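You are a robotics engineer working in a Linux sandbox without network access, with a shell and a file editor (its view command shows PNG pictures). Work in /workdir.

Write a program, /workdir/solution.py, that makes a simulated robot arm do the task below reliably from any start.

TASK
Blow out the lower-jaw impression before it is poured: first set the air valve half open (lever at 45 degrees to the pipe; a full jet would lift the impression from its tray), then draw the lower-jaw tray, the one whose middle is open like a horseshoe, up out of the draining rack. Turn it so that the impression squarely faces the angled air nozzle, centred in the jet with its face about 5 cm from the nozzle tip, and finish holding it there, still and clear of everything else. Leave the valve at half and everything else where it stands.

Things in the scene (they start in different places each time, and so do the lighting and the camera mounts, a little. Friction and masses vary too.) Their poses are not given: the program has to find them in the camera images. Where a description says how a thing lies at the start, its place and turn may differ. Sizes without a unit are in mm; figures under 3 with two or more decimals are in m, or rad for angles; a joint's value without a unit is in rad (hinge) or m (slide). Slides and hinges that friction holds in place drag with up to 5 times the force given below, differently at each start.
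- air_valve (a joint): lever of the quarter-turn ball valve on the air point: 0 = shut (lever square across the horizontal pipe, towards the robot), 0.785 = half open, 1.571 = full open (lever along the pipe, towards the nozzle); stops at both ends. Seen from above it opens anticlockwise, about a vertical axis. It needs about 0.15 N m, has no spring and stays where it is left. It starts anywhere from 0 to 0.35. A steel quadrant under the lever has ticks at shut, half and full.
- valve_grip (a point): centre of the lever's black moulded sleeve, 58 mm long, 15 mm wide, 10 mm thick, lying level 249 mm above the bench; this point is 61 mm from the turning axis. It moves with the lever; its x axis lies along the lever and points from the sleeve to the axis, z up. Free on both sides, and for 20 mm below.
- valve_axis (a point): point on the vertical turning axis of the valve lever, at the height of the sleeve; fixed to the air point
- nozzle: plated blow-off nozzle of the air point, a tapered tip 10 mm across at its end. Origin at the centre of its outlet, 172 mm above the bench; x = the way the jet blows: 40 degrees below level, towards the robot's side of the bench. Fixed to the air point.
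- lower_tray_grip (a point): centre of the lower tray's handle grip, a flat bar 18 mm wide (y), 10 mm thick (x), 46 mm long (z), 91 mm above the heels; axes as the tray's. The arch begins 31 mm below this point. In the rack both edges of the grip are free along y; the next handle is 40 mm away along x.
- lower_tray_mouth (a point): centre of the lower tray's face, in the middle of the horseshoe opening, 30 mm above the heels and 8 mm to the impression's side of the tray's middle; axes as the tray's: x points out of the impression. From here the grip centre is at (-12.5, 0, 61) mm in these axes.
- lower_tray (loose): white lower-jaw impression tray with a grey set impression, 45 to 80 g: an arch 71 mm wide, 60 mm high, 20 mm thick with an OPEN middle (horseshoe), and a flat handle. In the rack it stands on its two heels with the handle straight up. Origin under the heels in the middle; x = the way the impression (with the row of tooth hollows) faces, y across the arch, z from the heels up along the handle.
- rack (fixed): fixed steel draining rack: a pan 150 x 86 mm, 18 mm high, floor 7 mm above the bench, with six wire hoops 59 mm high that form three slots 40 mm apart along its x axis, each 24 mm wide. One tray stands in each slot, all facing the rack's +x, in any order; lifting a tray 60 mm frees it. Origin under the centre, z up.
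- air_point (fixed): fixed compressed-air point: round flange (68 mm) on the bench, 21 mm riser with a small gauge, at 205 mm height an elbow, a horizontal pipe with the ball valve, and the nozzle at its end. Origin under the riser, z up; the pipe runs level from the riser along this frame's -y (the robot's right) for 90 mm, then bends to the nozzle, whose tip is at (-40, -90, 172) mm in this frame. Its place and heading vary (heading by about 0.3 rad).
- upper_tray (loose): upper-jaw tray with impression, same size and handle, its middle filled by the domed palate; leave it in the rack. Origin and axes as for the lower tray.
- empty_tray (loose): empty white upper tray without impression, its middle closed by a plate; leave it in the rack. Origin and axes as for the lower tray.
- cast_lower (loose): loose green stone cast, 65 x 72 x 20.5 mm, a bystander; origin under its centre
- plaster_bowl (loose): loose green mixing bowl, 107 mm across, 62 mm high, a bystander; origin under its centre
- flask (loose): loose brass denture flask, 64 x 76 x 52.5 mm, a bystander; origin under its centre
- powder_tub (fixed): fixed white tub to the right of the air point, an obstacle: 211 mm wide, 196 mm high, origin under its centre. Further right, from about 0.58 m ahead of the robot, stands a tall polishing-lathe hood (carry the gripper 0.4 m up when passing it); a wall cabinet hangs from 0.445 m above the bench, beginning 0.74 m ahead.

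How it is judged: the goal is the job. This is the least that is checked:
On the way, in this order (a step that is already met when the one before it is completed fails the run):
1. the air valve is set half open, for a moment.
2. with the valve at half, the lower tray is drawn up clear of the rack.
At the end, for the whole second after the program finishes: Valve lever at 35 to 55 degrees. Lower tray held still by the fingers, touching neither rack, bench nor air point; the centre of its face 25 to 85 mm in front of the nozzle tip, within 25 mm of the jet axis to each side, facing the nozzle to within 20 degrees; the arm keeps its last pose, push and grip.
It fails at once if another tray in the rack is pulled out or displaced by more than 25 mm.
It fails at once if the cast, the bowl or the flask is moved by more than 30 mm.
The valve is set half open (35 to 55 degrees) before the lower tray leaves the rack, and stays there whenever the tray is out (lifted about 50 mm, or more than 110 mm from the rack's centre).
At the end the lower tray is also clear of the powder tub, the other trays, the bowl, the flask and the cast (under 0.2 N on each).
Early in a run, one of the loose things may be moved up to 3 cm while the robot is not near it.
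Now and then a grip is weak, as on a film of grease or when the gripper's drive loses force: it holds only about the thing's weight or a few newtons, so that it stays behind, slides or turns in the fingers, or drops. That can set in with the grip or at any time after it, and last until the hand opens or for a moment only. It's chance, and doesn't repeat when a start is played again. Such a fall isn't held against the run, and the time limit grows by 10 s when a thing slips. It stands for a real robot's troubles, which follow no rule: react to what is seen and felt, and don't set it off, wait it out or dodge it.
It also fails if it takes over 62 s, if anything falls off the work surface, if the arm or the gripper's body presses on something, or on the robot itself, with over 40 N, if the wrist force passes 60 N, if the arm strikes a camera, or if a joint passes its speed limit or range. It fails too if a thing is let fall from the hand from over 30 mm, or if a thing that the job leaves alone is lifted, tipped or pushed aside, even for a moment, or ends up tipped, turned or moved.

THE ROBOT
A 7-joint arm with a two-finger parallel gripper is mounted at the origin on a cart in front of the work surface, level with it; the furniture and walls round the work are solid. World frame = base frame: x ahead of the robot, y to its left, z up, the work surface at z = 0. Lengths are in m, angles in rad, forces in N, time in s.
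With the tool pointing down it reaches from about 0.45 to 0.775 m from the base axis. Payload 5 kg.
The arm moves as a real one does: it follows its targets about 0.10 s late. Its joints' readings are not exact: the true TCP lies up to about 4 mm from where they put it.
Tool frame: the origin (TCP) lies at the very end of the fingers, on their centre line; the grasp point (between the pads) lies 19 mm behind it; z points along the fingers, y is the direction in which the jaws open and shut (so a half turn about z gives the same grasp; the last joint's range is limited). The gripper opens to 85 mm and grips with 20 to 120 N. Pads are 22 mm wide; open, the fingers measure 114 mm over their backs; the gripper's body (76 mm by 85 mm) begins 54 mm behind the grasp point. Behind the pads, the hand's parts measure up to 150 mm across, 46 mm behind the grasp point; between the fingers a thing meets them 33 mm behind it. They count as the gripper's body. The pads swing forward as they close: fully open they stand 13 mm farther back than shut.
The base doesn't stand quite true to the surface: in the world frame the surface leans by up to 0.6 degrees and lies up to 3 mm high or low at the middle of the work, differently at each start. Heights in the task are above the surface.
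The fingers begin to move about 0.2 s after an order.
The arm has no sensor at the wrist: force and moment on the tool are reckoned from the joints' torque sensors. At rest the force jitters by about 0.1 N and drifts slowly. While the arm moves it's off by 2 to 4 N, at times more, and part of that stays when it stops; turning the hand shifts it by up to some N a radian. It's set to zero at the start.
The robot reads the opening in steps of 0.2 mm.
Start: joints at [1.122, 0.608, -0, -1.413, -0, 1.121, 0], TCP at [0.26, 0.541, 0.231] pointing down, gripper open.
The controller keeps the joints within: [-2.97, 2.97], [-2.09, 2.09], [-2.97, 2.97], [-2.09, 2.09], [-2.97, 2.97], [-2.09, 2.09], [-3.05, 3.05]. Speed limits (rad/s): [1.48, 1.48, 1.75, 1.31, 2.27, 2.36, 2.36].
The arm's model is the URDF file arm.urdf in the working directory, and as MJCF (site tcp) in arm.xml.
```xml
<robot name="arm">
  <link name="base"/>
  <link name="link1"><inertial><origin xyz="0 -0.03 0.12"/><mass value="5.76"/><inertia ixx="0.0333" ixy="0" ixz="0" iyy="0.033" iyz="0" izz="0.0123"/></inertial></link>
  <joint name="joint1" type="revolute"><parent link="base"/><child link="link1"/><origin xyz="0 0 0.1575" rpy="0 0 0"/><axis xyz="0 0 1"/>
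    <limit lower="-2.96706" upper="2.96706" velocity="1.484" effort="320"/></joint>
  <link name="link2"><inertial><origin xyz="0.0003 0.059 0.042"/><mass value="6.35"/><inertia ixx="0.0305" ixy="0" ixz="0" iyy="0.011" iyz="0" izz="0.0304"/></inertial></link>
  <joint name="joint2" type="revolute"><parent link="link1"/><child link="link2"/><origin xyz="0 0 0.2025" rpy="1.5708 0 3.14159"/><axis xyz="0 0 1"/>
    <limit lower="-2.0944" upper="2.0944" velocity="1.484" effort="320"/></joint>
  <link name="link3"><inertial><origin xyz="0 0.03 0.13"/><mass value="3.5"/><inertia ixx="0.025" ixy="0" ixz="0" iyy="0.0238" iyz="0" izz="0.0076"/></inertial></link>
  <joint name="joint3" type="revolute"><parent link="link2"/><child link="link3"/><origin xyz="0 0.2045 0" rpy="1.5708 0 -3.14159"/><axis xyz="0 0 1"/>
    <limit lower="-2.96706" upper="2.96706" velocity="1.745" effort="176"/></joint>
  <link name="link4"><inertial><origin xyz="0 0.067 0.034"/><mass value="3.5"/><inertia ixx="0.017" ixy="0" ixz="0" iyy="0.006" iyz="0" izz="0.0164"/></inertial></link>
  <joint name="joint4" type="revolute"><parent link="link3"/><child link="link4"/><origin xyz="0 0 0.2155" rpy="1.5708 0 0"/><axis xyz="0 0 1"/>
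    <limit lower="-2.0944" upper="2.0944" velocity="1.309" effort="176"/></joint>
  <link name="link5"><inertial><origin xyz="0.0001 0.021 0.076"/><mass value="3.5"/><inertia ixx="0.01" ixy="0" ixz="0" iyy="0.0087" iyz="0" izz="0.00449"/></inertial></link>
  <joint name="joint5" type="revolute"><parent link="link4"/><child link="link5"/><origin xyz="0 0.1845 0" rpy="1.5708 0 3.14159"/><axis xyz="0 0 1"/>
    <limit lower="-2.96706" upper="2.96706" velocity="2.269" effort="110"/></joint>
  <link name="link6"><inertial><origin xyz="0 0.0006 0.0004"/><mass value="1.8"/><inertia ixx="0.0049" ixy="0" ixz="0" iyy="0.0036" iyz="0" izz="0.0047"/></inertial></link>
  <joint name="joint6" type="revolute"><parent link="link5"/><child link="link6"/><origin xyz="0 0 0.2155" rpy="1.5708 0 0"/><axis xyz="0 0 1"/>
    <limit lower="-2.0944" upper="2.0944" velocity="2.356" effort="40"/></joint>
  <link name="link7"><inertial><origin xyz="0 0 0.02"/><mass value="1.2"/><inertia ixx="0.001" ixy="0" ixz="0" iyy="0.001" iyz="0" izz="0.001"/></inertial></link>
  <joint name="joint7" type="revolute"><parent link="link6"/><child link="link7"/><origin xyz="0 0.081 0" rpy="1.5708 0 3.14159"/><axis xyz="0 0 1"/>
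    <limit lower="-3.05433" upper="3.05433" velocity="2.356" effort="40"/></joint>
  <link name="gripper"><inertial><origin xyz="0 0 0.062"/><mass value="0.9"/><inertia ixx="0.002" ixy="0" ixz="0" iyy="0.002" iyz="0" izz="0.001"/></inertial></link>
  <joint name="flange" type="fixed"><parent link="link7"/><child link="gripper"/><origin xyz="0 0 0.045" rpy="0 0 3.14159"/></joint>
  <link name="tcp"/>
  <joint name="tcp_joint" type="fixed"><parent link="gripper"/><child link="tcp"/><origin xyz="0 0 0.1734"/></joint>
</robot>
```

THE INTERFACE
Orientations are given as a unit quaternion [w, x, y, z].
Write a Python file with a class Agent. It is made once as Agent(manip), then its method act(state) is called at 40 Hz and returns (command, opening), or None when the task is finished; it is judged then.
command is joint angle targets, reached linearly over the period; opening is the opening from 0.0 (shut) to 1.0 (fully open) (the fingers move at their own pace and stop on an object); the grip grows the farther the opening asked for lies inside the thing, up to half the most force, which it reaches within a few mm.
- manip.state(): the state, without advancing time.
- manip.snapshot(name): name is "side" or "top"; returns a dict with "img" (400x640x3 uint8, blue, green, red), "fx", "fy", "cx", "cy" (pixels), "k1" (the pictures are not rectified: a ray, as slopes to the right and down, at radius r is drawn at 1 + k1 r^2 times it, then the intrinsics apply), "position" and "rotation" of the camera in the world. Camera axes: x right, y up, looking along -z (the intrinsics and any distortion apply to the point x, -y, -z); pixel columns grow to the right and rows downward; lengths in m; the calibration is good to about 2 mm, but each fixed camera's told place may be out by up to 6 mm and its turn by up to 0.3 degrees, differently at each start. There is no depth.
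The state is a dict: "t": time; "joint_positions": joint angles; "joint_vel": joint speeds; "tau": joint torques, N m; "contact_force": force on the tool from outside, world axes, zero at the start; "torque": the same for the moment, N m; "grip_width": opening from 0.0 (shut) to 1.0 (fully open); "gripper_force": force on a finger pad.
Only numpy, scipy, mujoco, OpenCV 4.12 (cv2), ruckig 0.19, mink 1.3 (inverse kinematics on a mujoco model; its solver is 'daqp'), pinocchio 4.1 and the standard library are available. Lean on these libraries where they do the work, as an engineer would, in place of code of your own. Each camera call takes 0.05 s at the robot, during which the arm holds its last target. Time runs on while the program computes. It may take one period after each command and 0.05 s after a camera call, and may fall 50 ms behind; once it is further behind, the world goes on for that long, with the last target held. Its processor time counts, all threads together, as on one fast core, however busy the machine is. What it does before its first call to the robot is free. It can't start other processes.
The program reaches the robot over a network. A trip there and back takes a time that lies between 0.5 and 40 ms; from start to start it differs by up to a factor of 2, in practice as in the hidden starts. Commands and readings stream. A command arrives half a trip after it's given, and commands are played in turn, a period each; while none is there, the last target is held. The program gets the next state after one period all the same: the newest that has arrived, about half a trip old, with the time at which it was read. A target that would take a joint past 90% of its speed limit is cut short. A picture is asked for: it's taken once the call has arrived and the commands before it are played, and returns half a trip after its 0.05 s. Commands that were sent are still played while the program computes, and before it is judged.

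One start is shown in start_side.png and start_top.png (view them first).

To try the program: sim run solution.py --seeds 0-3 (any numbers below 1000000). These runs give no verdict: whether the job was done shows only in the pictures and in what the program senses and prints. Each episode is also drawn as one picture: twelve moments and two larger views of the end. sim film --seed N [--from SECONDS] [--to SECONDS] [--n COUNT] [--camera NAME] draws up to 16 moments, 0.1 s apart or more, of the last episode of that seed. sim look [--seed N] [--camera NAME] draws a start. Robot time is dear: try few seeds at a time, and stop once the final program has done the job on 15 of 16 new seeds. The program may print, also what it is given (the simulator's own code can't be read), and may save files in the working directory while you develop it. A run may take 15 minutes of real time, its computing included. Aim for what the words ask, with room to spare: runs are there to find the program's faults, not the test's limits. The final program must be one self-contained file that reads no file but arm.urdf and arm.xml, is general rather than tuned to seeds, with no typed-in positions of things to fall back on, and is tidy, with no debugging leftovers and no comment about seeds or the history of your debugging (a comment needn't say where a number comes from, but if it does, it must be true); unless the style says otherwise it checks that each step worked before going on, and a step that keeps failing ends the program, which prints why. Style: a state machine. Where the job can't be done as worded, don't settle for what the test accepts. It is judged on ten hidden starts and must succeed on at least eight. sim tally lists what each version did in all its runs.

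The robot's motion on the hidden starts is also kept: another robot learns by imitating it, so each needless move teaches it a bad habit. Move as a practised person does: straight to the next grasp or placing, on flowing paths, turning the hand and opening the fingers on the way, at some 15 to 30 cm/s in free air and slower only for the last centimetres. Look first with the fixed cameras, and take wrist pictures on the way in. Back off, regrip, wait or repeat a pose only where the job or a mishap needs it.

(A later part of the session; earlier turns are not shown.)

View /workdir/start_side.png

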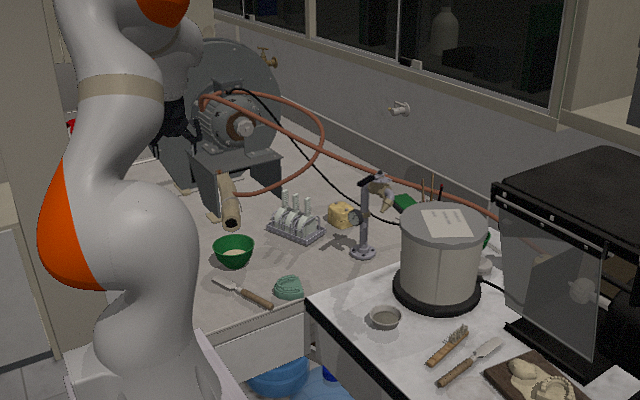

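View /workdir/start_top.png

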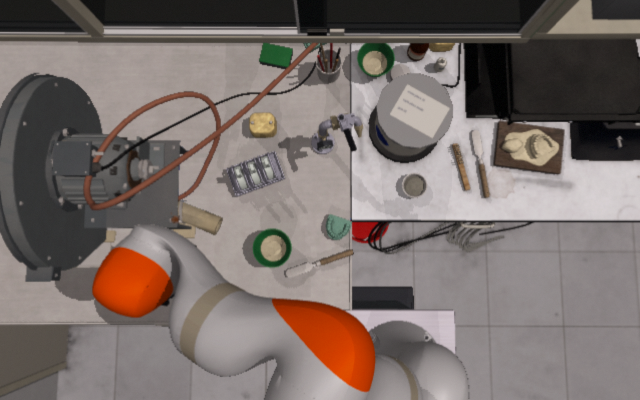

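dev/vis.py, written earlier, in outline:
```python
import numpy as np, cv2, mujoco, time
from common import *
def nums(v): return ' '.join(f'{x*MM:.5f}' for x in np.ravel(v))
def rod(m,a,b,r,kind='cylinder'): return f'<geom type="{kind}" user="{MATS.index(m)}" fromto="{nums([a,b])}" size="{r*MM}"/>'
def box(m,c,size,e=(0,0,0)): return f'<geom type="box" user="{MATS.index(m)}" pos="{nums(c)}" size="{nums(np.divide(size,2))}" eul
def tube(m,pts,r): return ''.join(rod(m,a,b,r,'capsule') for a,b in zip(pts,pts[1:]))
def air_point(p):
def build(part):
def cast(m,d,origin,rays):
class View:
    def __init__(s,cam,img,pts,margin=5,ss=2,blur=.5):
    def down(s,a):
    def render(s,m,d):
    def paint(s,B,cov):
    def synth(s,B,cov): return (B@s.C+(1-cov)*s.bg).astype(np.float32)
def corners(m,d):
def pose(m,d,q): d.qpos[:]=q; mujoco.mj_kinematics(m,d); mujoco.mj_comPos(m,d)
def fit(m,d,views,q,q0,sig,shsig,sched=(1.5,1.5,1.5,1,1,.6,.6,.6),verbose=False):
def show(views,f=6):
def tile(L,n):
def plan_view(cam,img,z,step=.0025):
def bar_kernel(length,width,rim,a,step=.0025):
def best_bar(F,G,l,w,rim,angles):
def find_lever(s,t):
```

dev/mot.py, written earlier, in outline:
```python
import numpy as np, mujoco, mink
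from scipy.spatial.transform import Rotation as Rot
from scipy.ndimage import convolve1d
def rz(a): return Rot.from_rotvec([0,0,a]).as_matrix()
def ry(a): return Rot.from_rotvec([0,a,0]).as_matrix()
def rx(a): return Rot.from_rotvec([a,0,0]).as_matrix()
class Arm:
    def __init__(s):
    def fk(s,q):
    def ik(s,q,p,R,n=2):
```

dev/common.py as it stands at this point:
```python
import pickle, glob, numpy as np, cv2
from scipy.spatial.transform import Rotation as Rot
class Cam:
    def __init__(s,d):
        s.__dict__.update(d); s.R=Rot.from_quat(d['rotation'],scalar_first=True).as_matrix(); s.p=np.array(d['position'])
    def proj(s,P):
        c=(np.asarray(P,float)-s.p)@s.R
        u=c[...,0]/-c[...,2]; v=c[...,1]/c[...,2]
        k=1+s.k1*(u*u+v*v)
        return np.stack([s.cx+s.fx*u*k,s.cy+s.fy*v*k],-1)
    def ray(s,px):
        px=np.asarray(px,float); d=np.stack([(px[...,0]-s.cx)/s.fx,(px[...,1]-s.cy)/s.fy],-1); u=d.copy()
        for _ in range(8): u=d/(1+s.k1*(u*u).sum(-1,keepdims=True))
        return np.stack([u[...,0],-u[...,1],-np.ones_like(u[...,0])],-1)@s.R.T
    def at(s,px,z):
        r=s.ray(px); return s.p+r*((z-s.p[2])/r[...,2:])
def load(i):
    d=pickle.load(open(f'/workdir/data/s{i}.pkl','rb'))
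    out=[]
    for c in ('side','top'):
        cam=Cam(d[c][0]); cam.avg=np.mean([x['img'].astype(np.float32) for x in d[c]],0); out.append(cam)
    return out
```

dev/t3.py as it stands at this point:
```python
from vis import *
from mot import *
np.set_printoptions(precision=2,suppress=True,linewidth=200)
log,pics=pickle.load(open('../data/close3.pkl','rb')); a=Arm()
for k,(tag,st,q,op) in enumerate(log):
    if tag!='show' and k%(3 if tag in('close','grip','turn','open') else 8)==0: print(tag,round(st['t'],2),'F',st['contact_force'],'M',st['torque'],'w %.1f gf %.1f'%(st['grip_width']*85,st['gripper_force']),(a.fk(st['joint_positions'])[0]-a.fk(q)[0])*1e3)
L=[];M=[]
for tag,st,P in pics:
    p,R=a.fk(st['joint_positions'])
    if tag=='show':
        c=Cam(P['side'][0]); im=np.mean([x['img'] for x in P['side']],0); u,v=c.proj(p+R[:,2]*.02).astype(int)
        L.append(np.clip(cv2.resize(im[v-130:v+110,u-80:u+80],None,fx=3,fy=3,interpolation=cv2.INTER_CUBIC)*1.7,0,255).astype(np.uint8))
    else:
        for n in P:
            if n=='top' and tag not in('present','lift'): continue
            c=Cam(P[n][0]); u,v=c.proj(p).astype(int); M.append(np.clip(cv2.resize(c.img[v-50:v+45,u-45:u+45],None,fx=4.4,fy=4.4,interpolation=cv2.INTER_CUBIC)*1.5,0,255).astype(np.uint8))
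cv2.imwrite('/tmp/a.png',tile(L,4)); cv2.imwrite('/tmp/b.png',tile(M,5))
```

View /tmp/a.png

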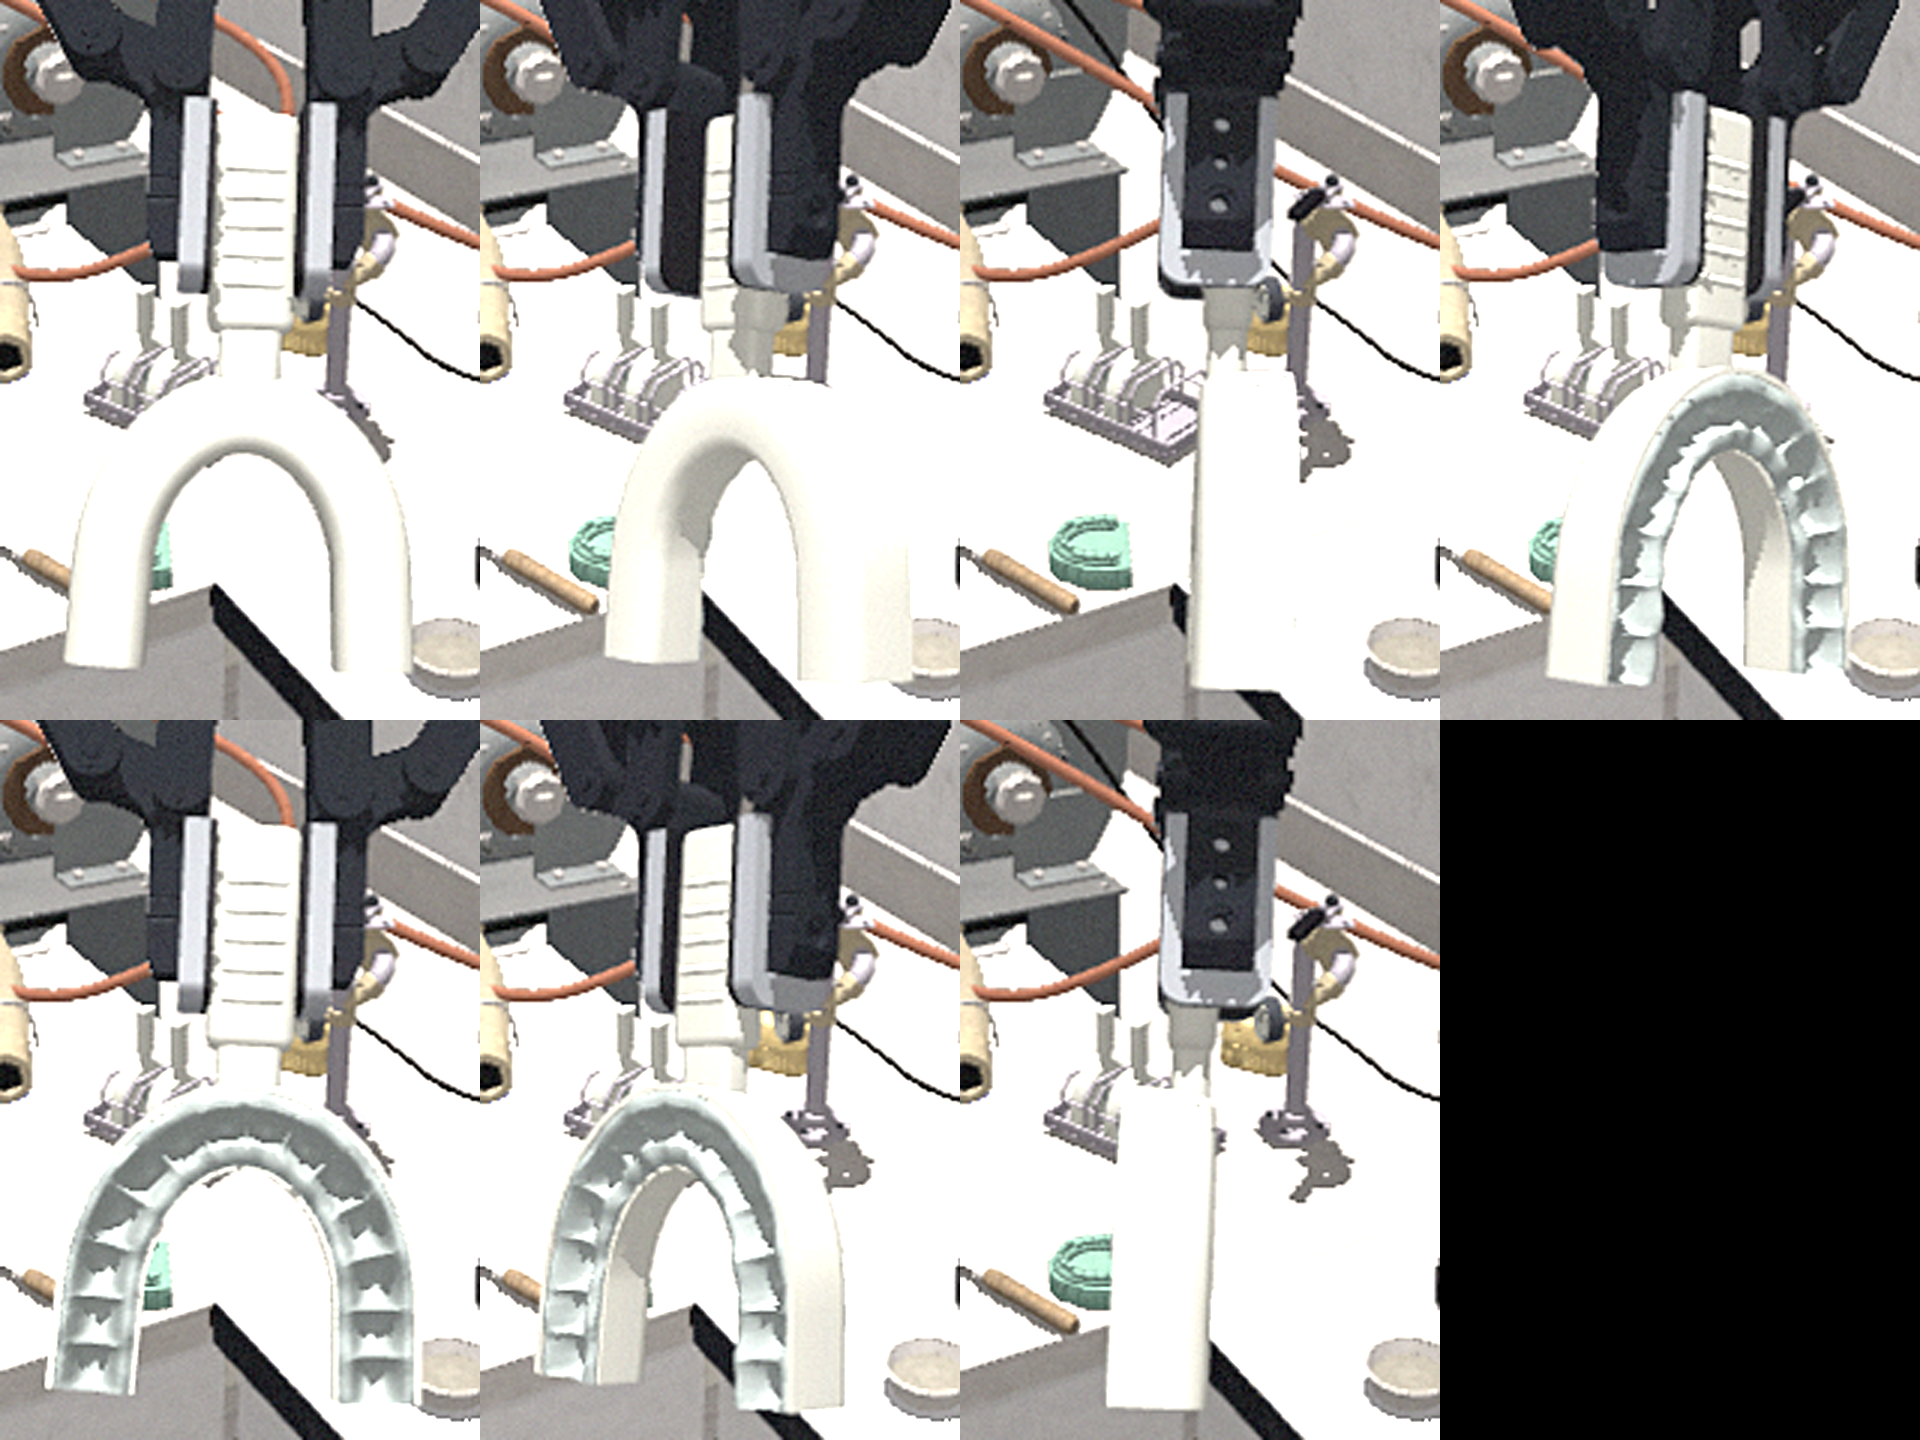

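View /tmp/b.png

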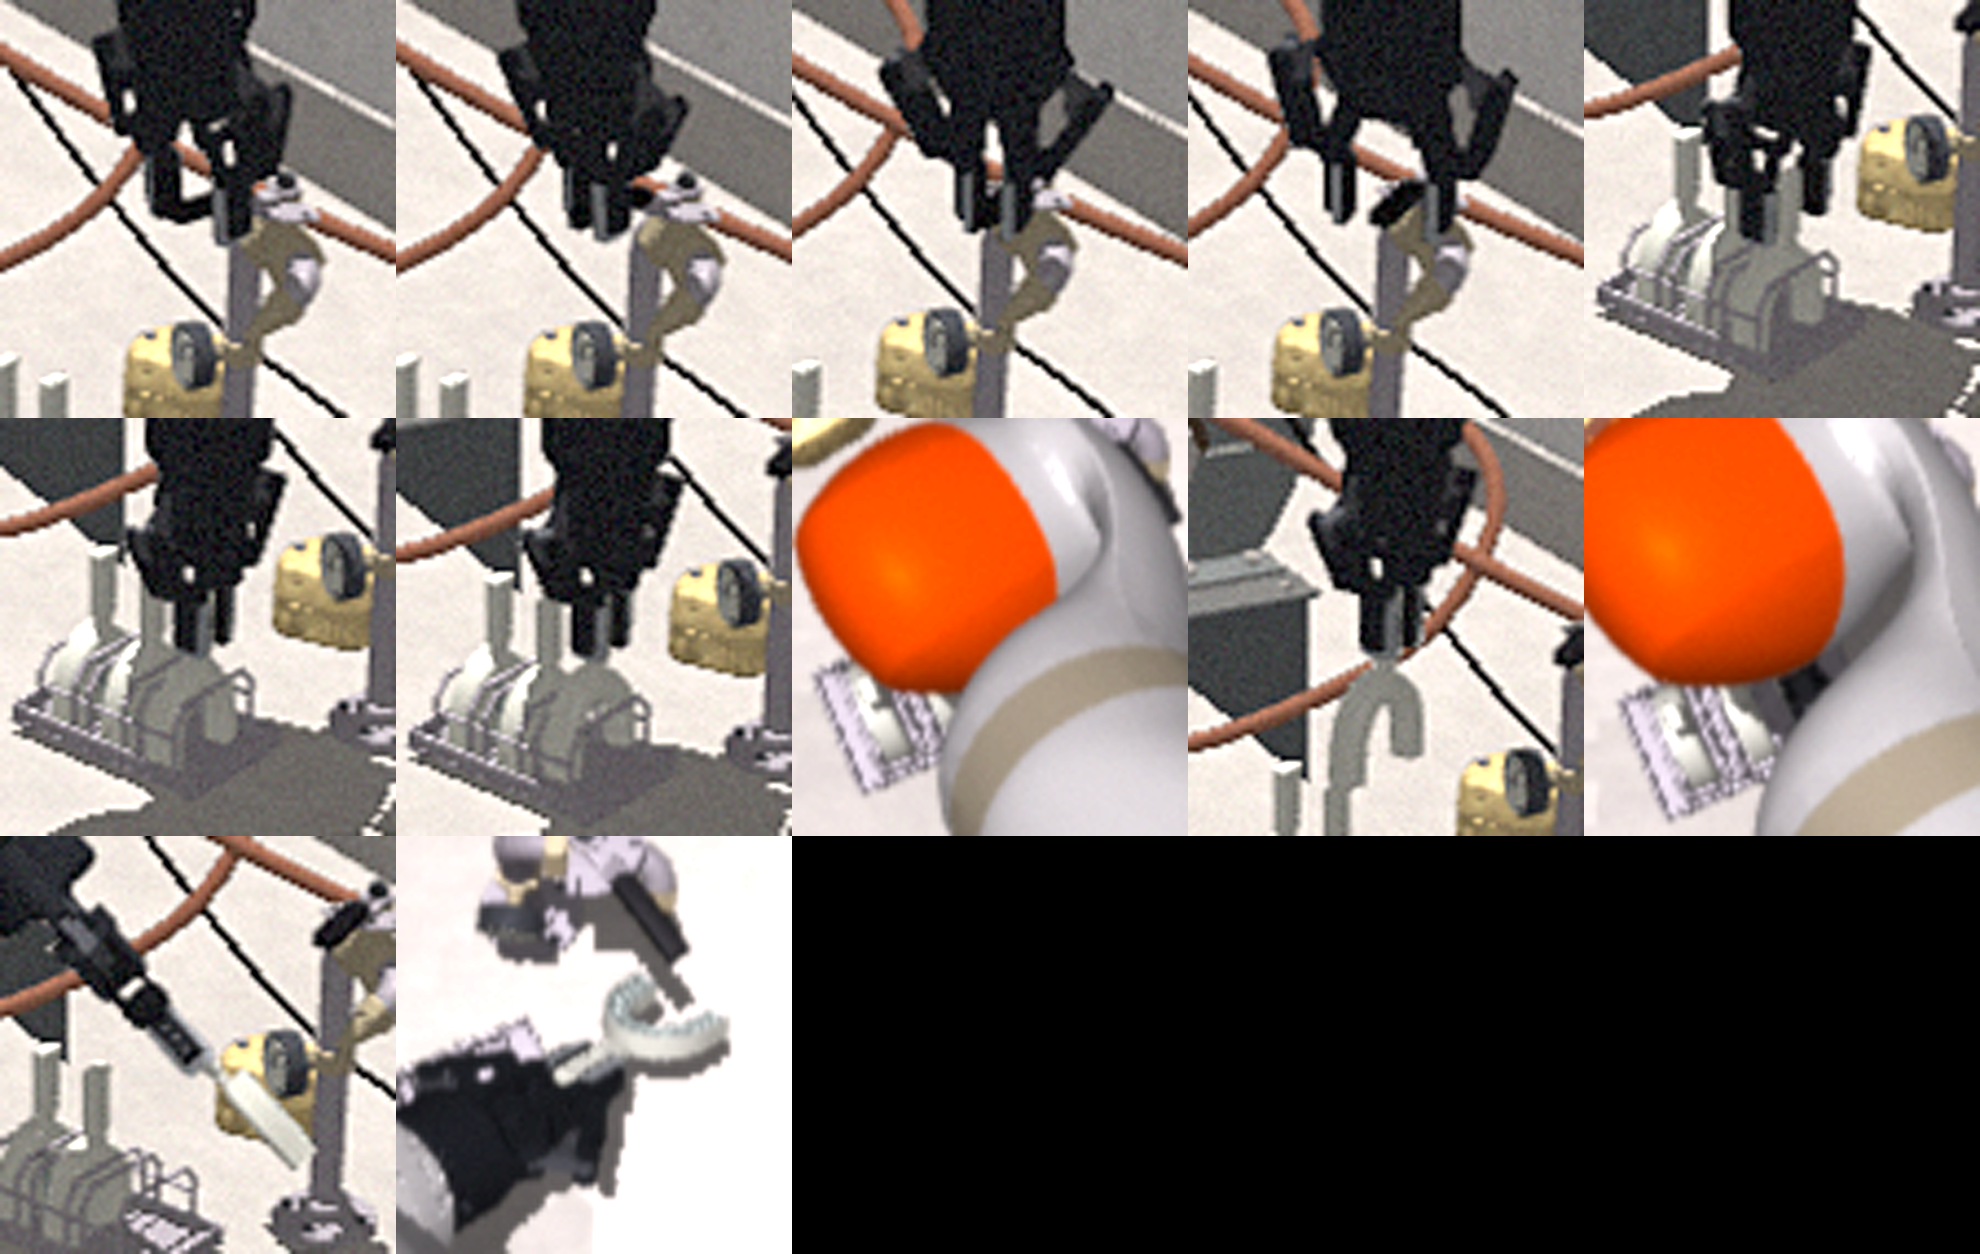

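```bash
cd /workdir/dev; cat > t4.py <<'E'
from vis import *
from mot import *
log,pics=pickle.load(open('../data/close3.pkl','rb')); a=Arm()
sh=[x for x in pics if x[0]=='show']; L=[]
for k,ax,off in((0,1,-.005),(4,1,.0145),(6,0,0)):
    tag,st,P=sh[k]; p,R=a.fk(st['joint_positions']); c=Cam(P['side'][0]); im=np.mean([x['img'] for x in P['side']],0).astype(np.float32)
    u,v=np.meshgrid(np.arange(-45,45,1/7),np.arange(-50,85,1/7))
    X=p+(u[...,None]*R[:,ax]+v[...,None]*R[:,2])*1e-3+off*R[:,1-ax]
    o=np.clip((cv2.remap(im,c.proj(X).astype(np.float32),None,cv2.INTER_CUBIC)-20)*1.3,0,255).astype(np.uint8)
    for i in range(-40,45,10): o[::3,(i+45)*7]=(0,0,255); cv2.putText(o,str(i),((i+45)*7,12),0,.45,(0,255,255))
    for i in range(-40,85,10): o[(i+50)*7,::3]=(0,0,255); cv2.putText(o,str(i),(0,(i+50)*7),0,.45,(0,255,255))
    L.append(o)
cv2.imwrite('/tmp/a.png',np.hstack(L))
tag,st,P=sh[-1]; c=Cam(P['side'][0]); im=np.mean([x['side'][j]['img'] for _,_,x in (sh[2],sh[6]) for j in (0,1)],0); u,v=c.proj([.493,.362,.05]).astype(int)
tag,st,P=[x for x in pics if x[0]=='present'][0]; s0,_=load(3)
cv2.imwrite('/tmp/b.png',np.hstack([np.clip(cv2.resize(i[v-30:v+30,u-35:u+35].astype(np.float32),None,fx=9,fy=9,interpolation=cv2.INTER_CUBIC)*1.5,0,255) for i in (s0.avg,im,P['side'][0]['img'])]))
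E
python t4.py
```

View /tmp/a.png

View /tmp/b.png

```text
[ WARN:0@1.368] global loadsave.cpp:1063 imwrite_ Unsupported depth image for selected encoder is fallbacked to CV_8U.
```

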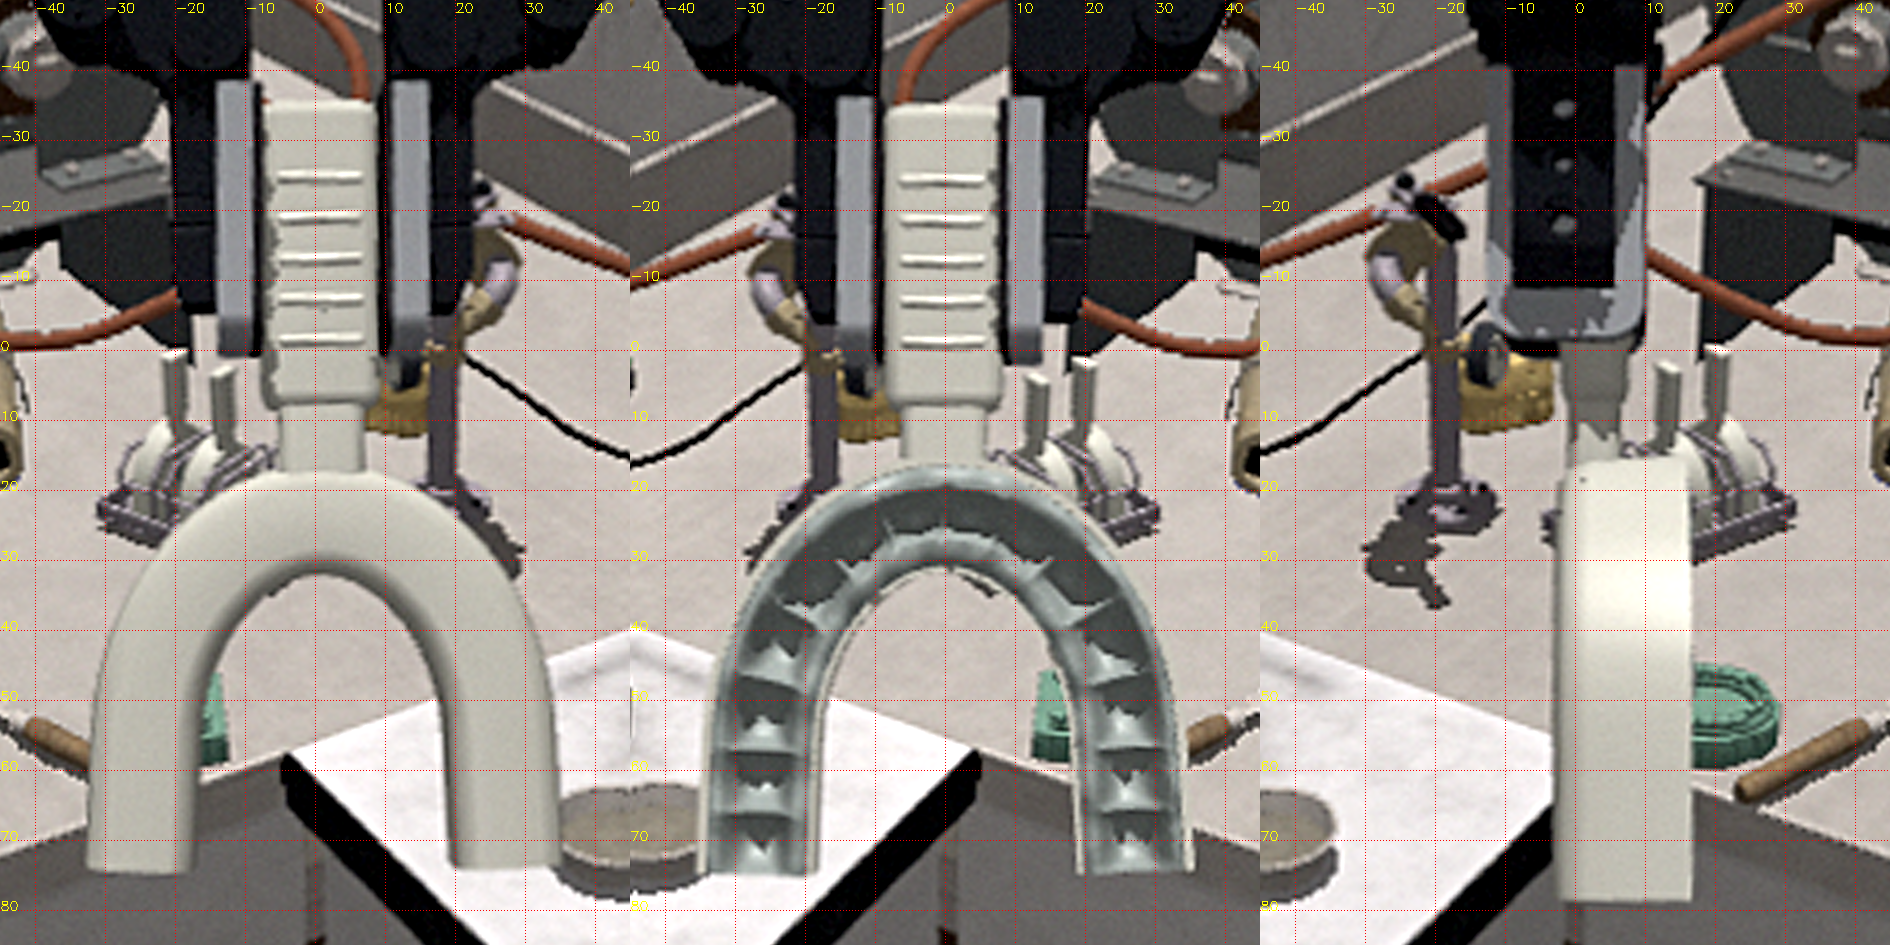

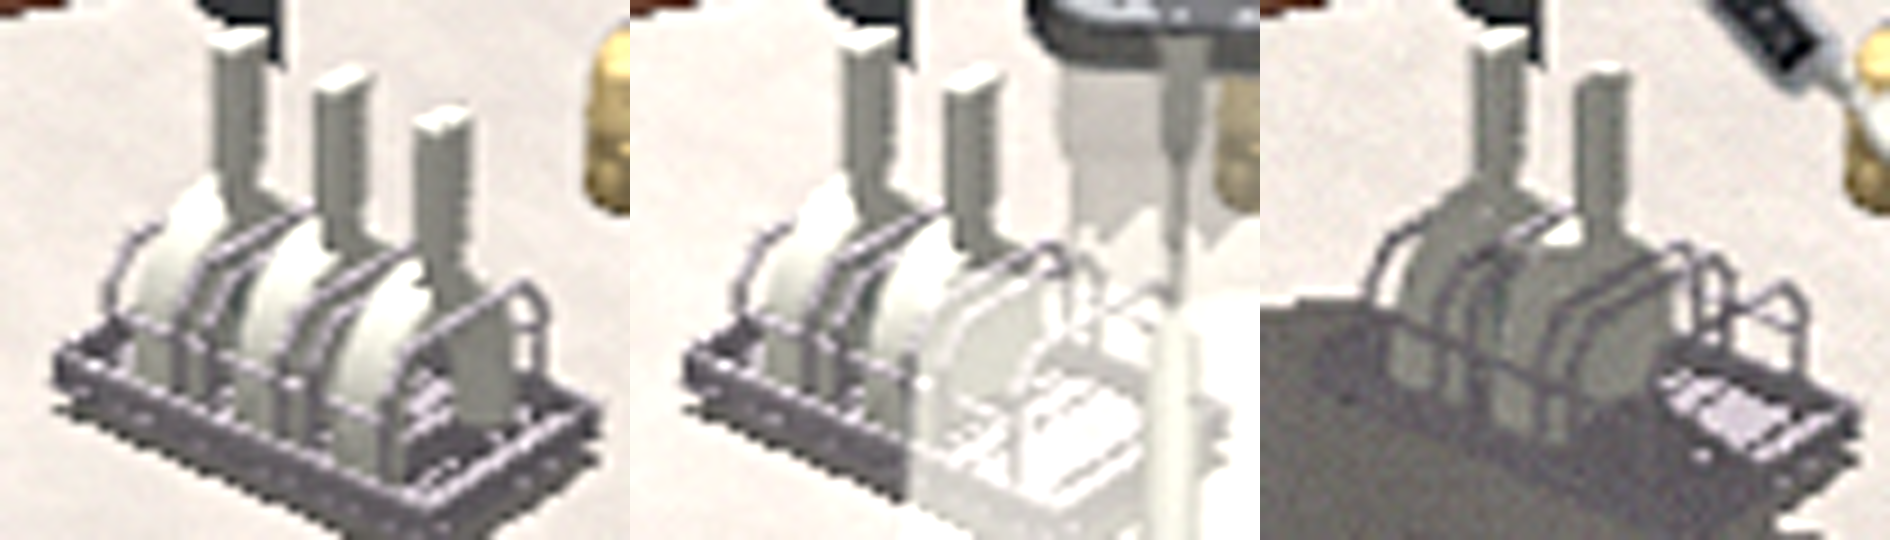

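```bash
cd /workdir; mkdir -p data/look; cat > dev/looks.sh <<'E'
for s in $(seq $1 $2); do for c in side top; do f=$(sim look --seed $s --camera $c | awk '/picture/{print $2}'); mv $f /workdir/data/look/${c}_$s.png; done; done
E
nohup bash dev/looks.sh 13 84 >/tmp/looks.log 2>&1 &
cd dev; cat > t5.py <<'E'
from common import *
for ci in (0,1):
    acc=[[],[]]
    for i in range(13):
        c=load(i)[ci]; g=c.avg.mean(2)
        u,v=np.meshgrid(np.arange(640.),np.arange(400.)); r=c.ray(np.stack([u,v],-1))@c.R
        for ax in(0,1):
            d1=np.abs(cv2.Sobel(g,-1,1-ax,ax,ksize=1)); d2=np.abs(cv2.Sobel(g,-1,2*(1-ax),2*ax,ksize=1))
            k=np.ones((1,3) if ax==0 else (3,1),np.uint8)
            mx=cv2.dilate(g,np.ones((1,5) if ax==0 else (5,1),np.uint8))-cv2.erode(g,np.ones((1,5) if ax==0 else (5,1),np.uint8))
            m=(d1>25)&(d1==cv2.dilate(d1,k))
            # sub-pixel edge position
            a=np.roll(d1,1,1-ax);b=np.roll(d1,-1,1-ax); off=(b-a)/(a+b+d1+1e-6)
            px=np.stack([u+off*(ax==0),v+off*(ax==1)],-1)[m]; rr=c.ray(px)@c.R
            acc[ax].append(rr[:,ax]*(1 if ax==0 else -1))
    for ax in(0,1):
        x=np.concatenate(acc[ax]); f=np.arange(300,1300,.25); h,e=np.histogram(x,40000,(-1,1)); e=(e[1:]+e[:-1])/2
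        Z=np.array([h@np.exp(2j*np.pi*k*e) for k in f])/len(x); o=np.argsort(-abs(Z))[:6]
        print(ci,ax,len(x),[(f[j],round(abs(Z[j]),3),round(np.angle(Z[j])/2/np.pi,2)) for j in o])
E
python t5.py | sed 's/np.float64//g'
```

```text
0 0 112921 [((555.0), (0.147), (-0.05)), ((554.75), (0.144), (-0.06)), ((555.25), (0.135), (-0.04)), ((554.5), (0.126), (-0.08)), ((555.5), (0.112), (-0.02)), ((554.25), (0.101), (-0.09))]
0 1 138088 [((555.5), (0.09), (0.07)), ((555.75), (0.09), (0.09)), ((555.25), (0.089), (0.05)), ((556.0), (0.088), (0.11)), ((555.0), (0.085), (0.03)), ((556.25), (0.084), (0.13))]
1 0 95871 [((519.75), (0.271), (-0.47)), ((519.5), (0.25), (-0.45)), ((520.0), (0.24), (-0.48)), ((519.25), (0.187), (-0.43)), ((520.25), (0.167), (-0.49)), ((521.75), (0.119), (0.05))]
1 1 123841 [((519.0), (0.273), (0.08)), ((519.25), (0.268), (0.08)), ((518.75), (0.267), (0.08)), ((519.5), (0.254), (0.09)), ((518.5), (0.25), (0.08)), ((519.75), (0.231), (0.09))]
```

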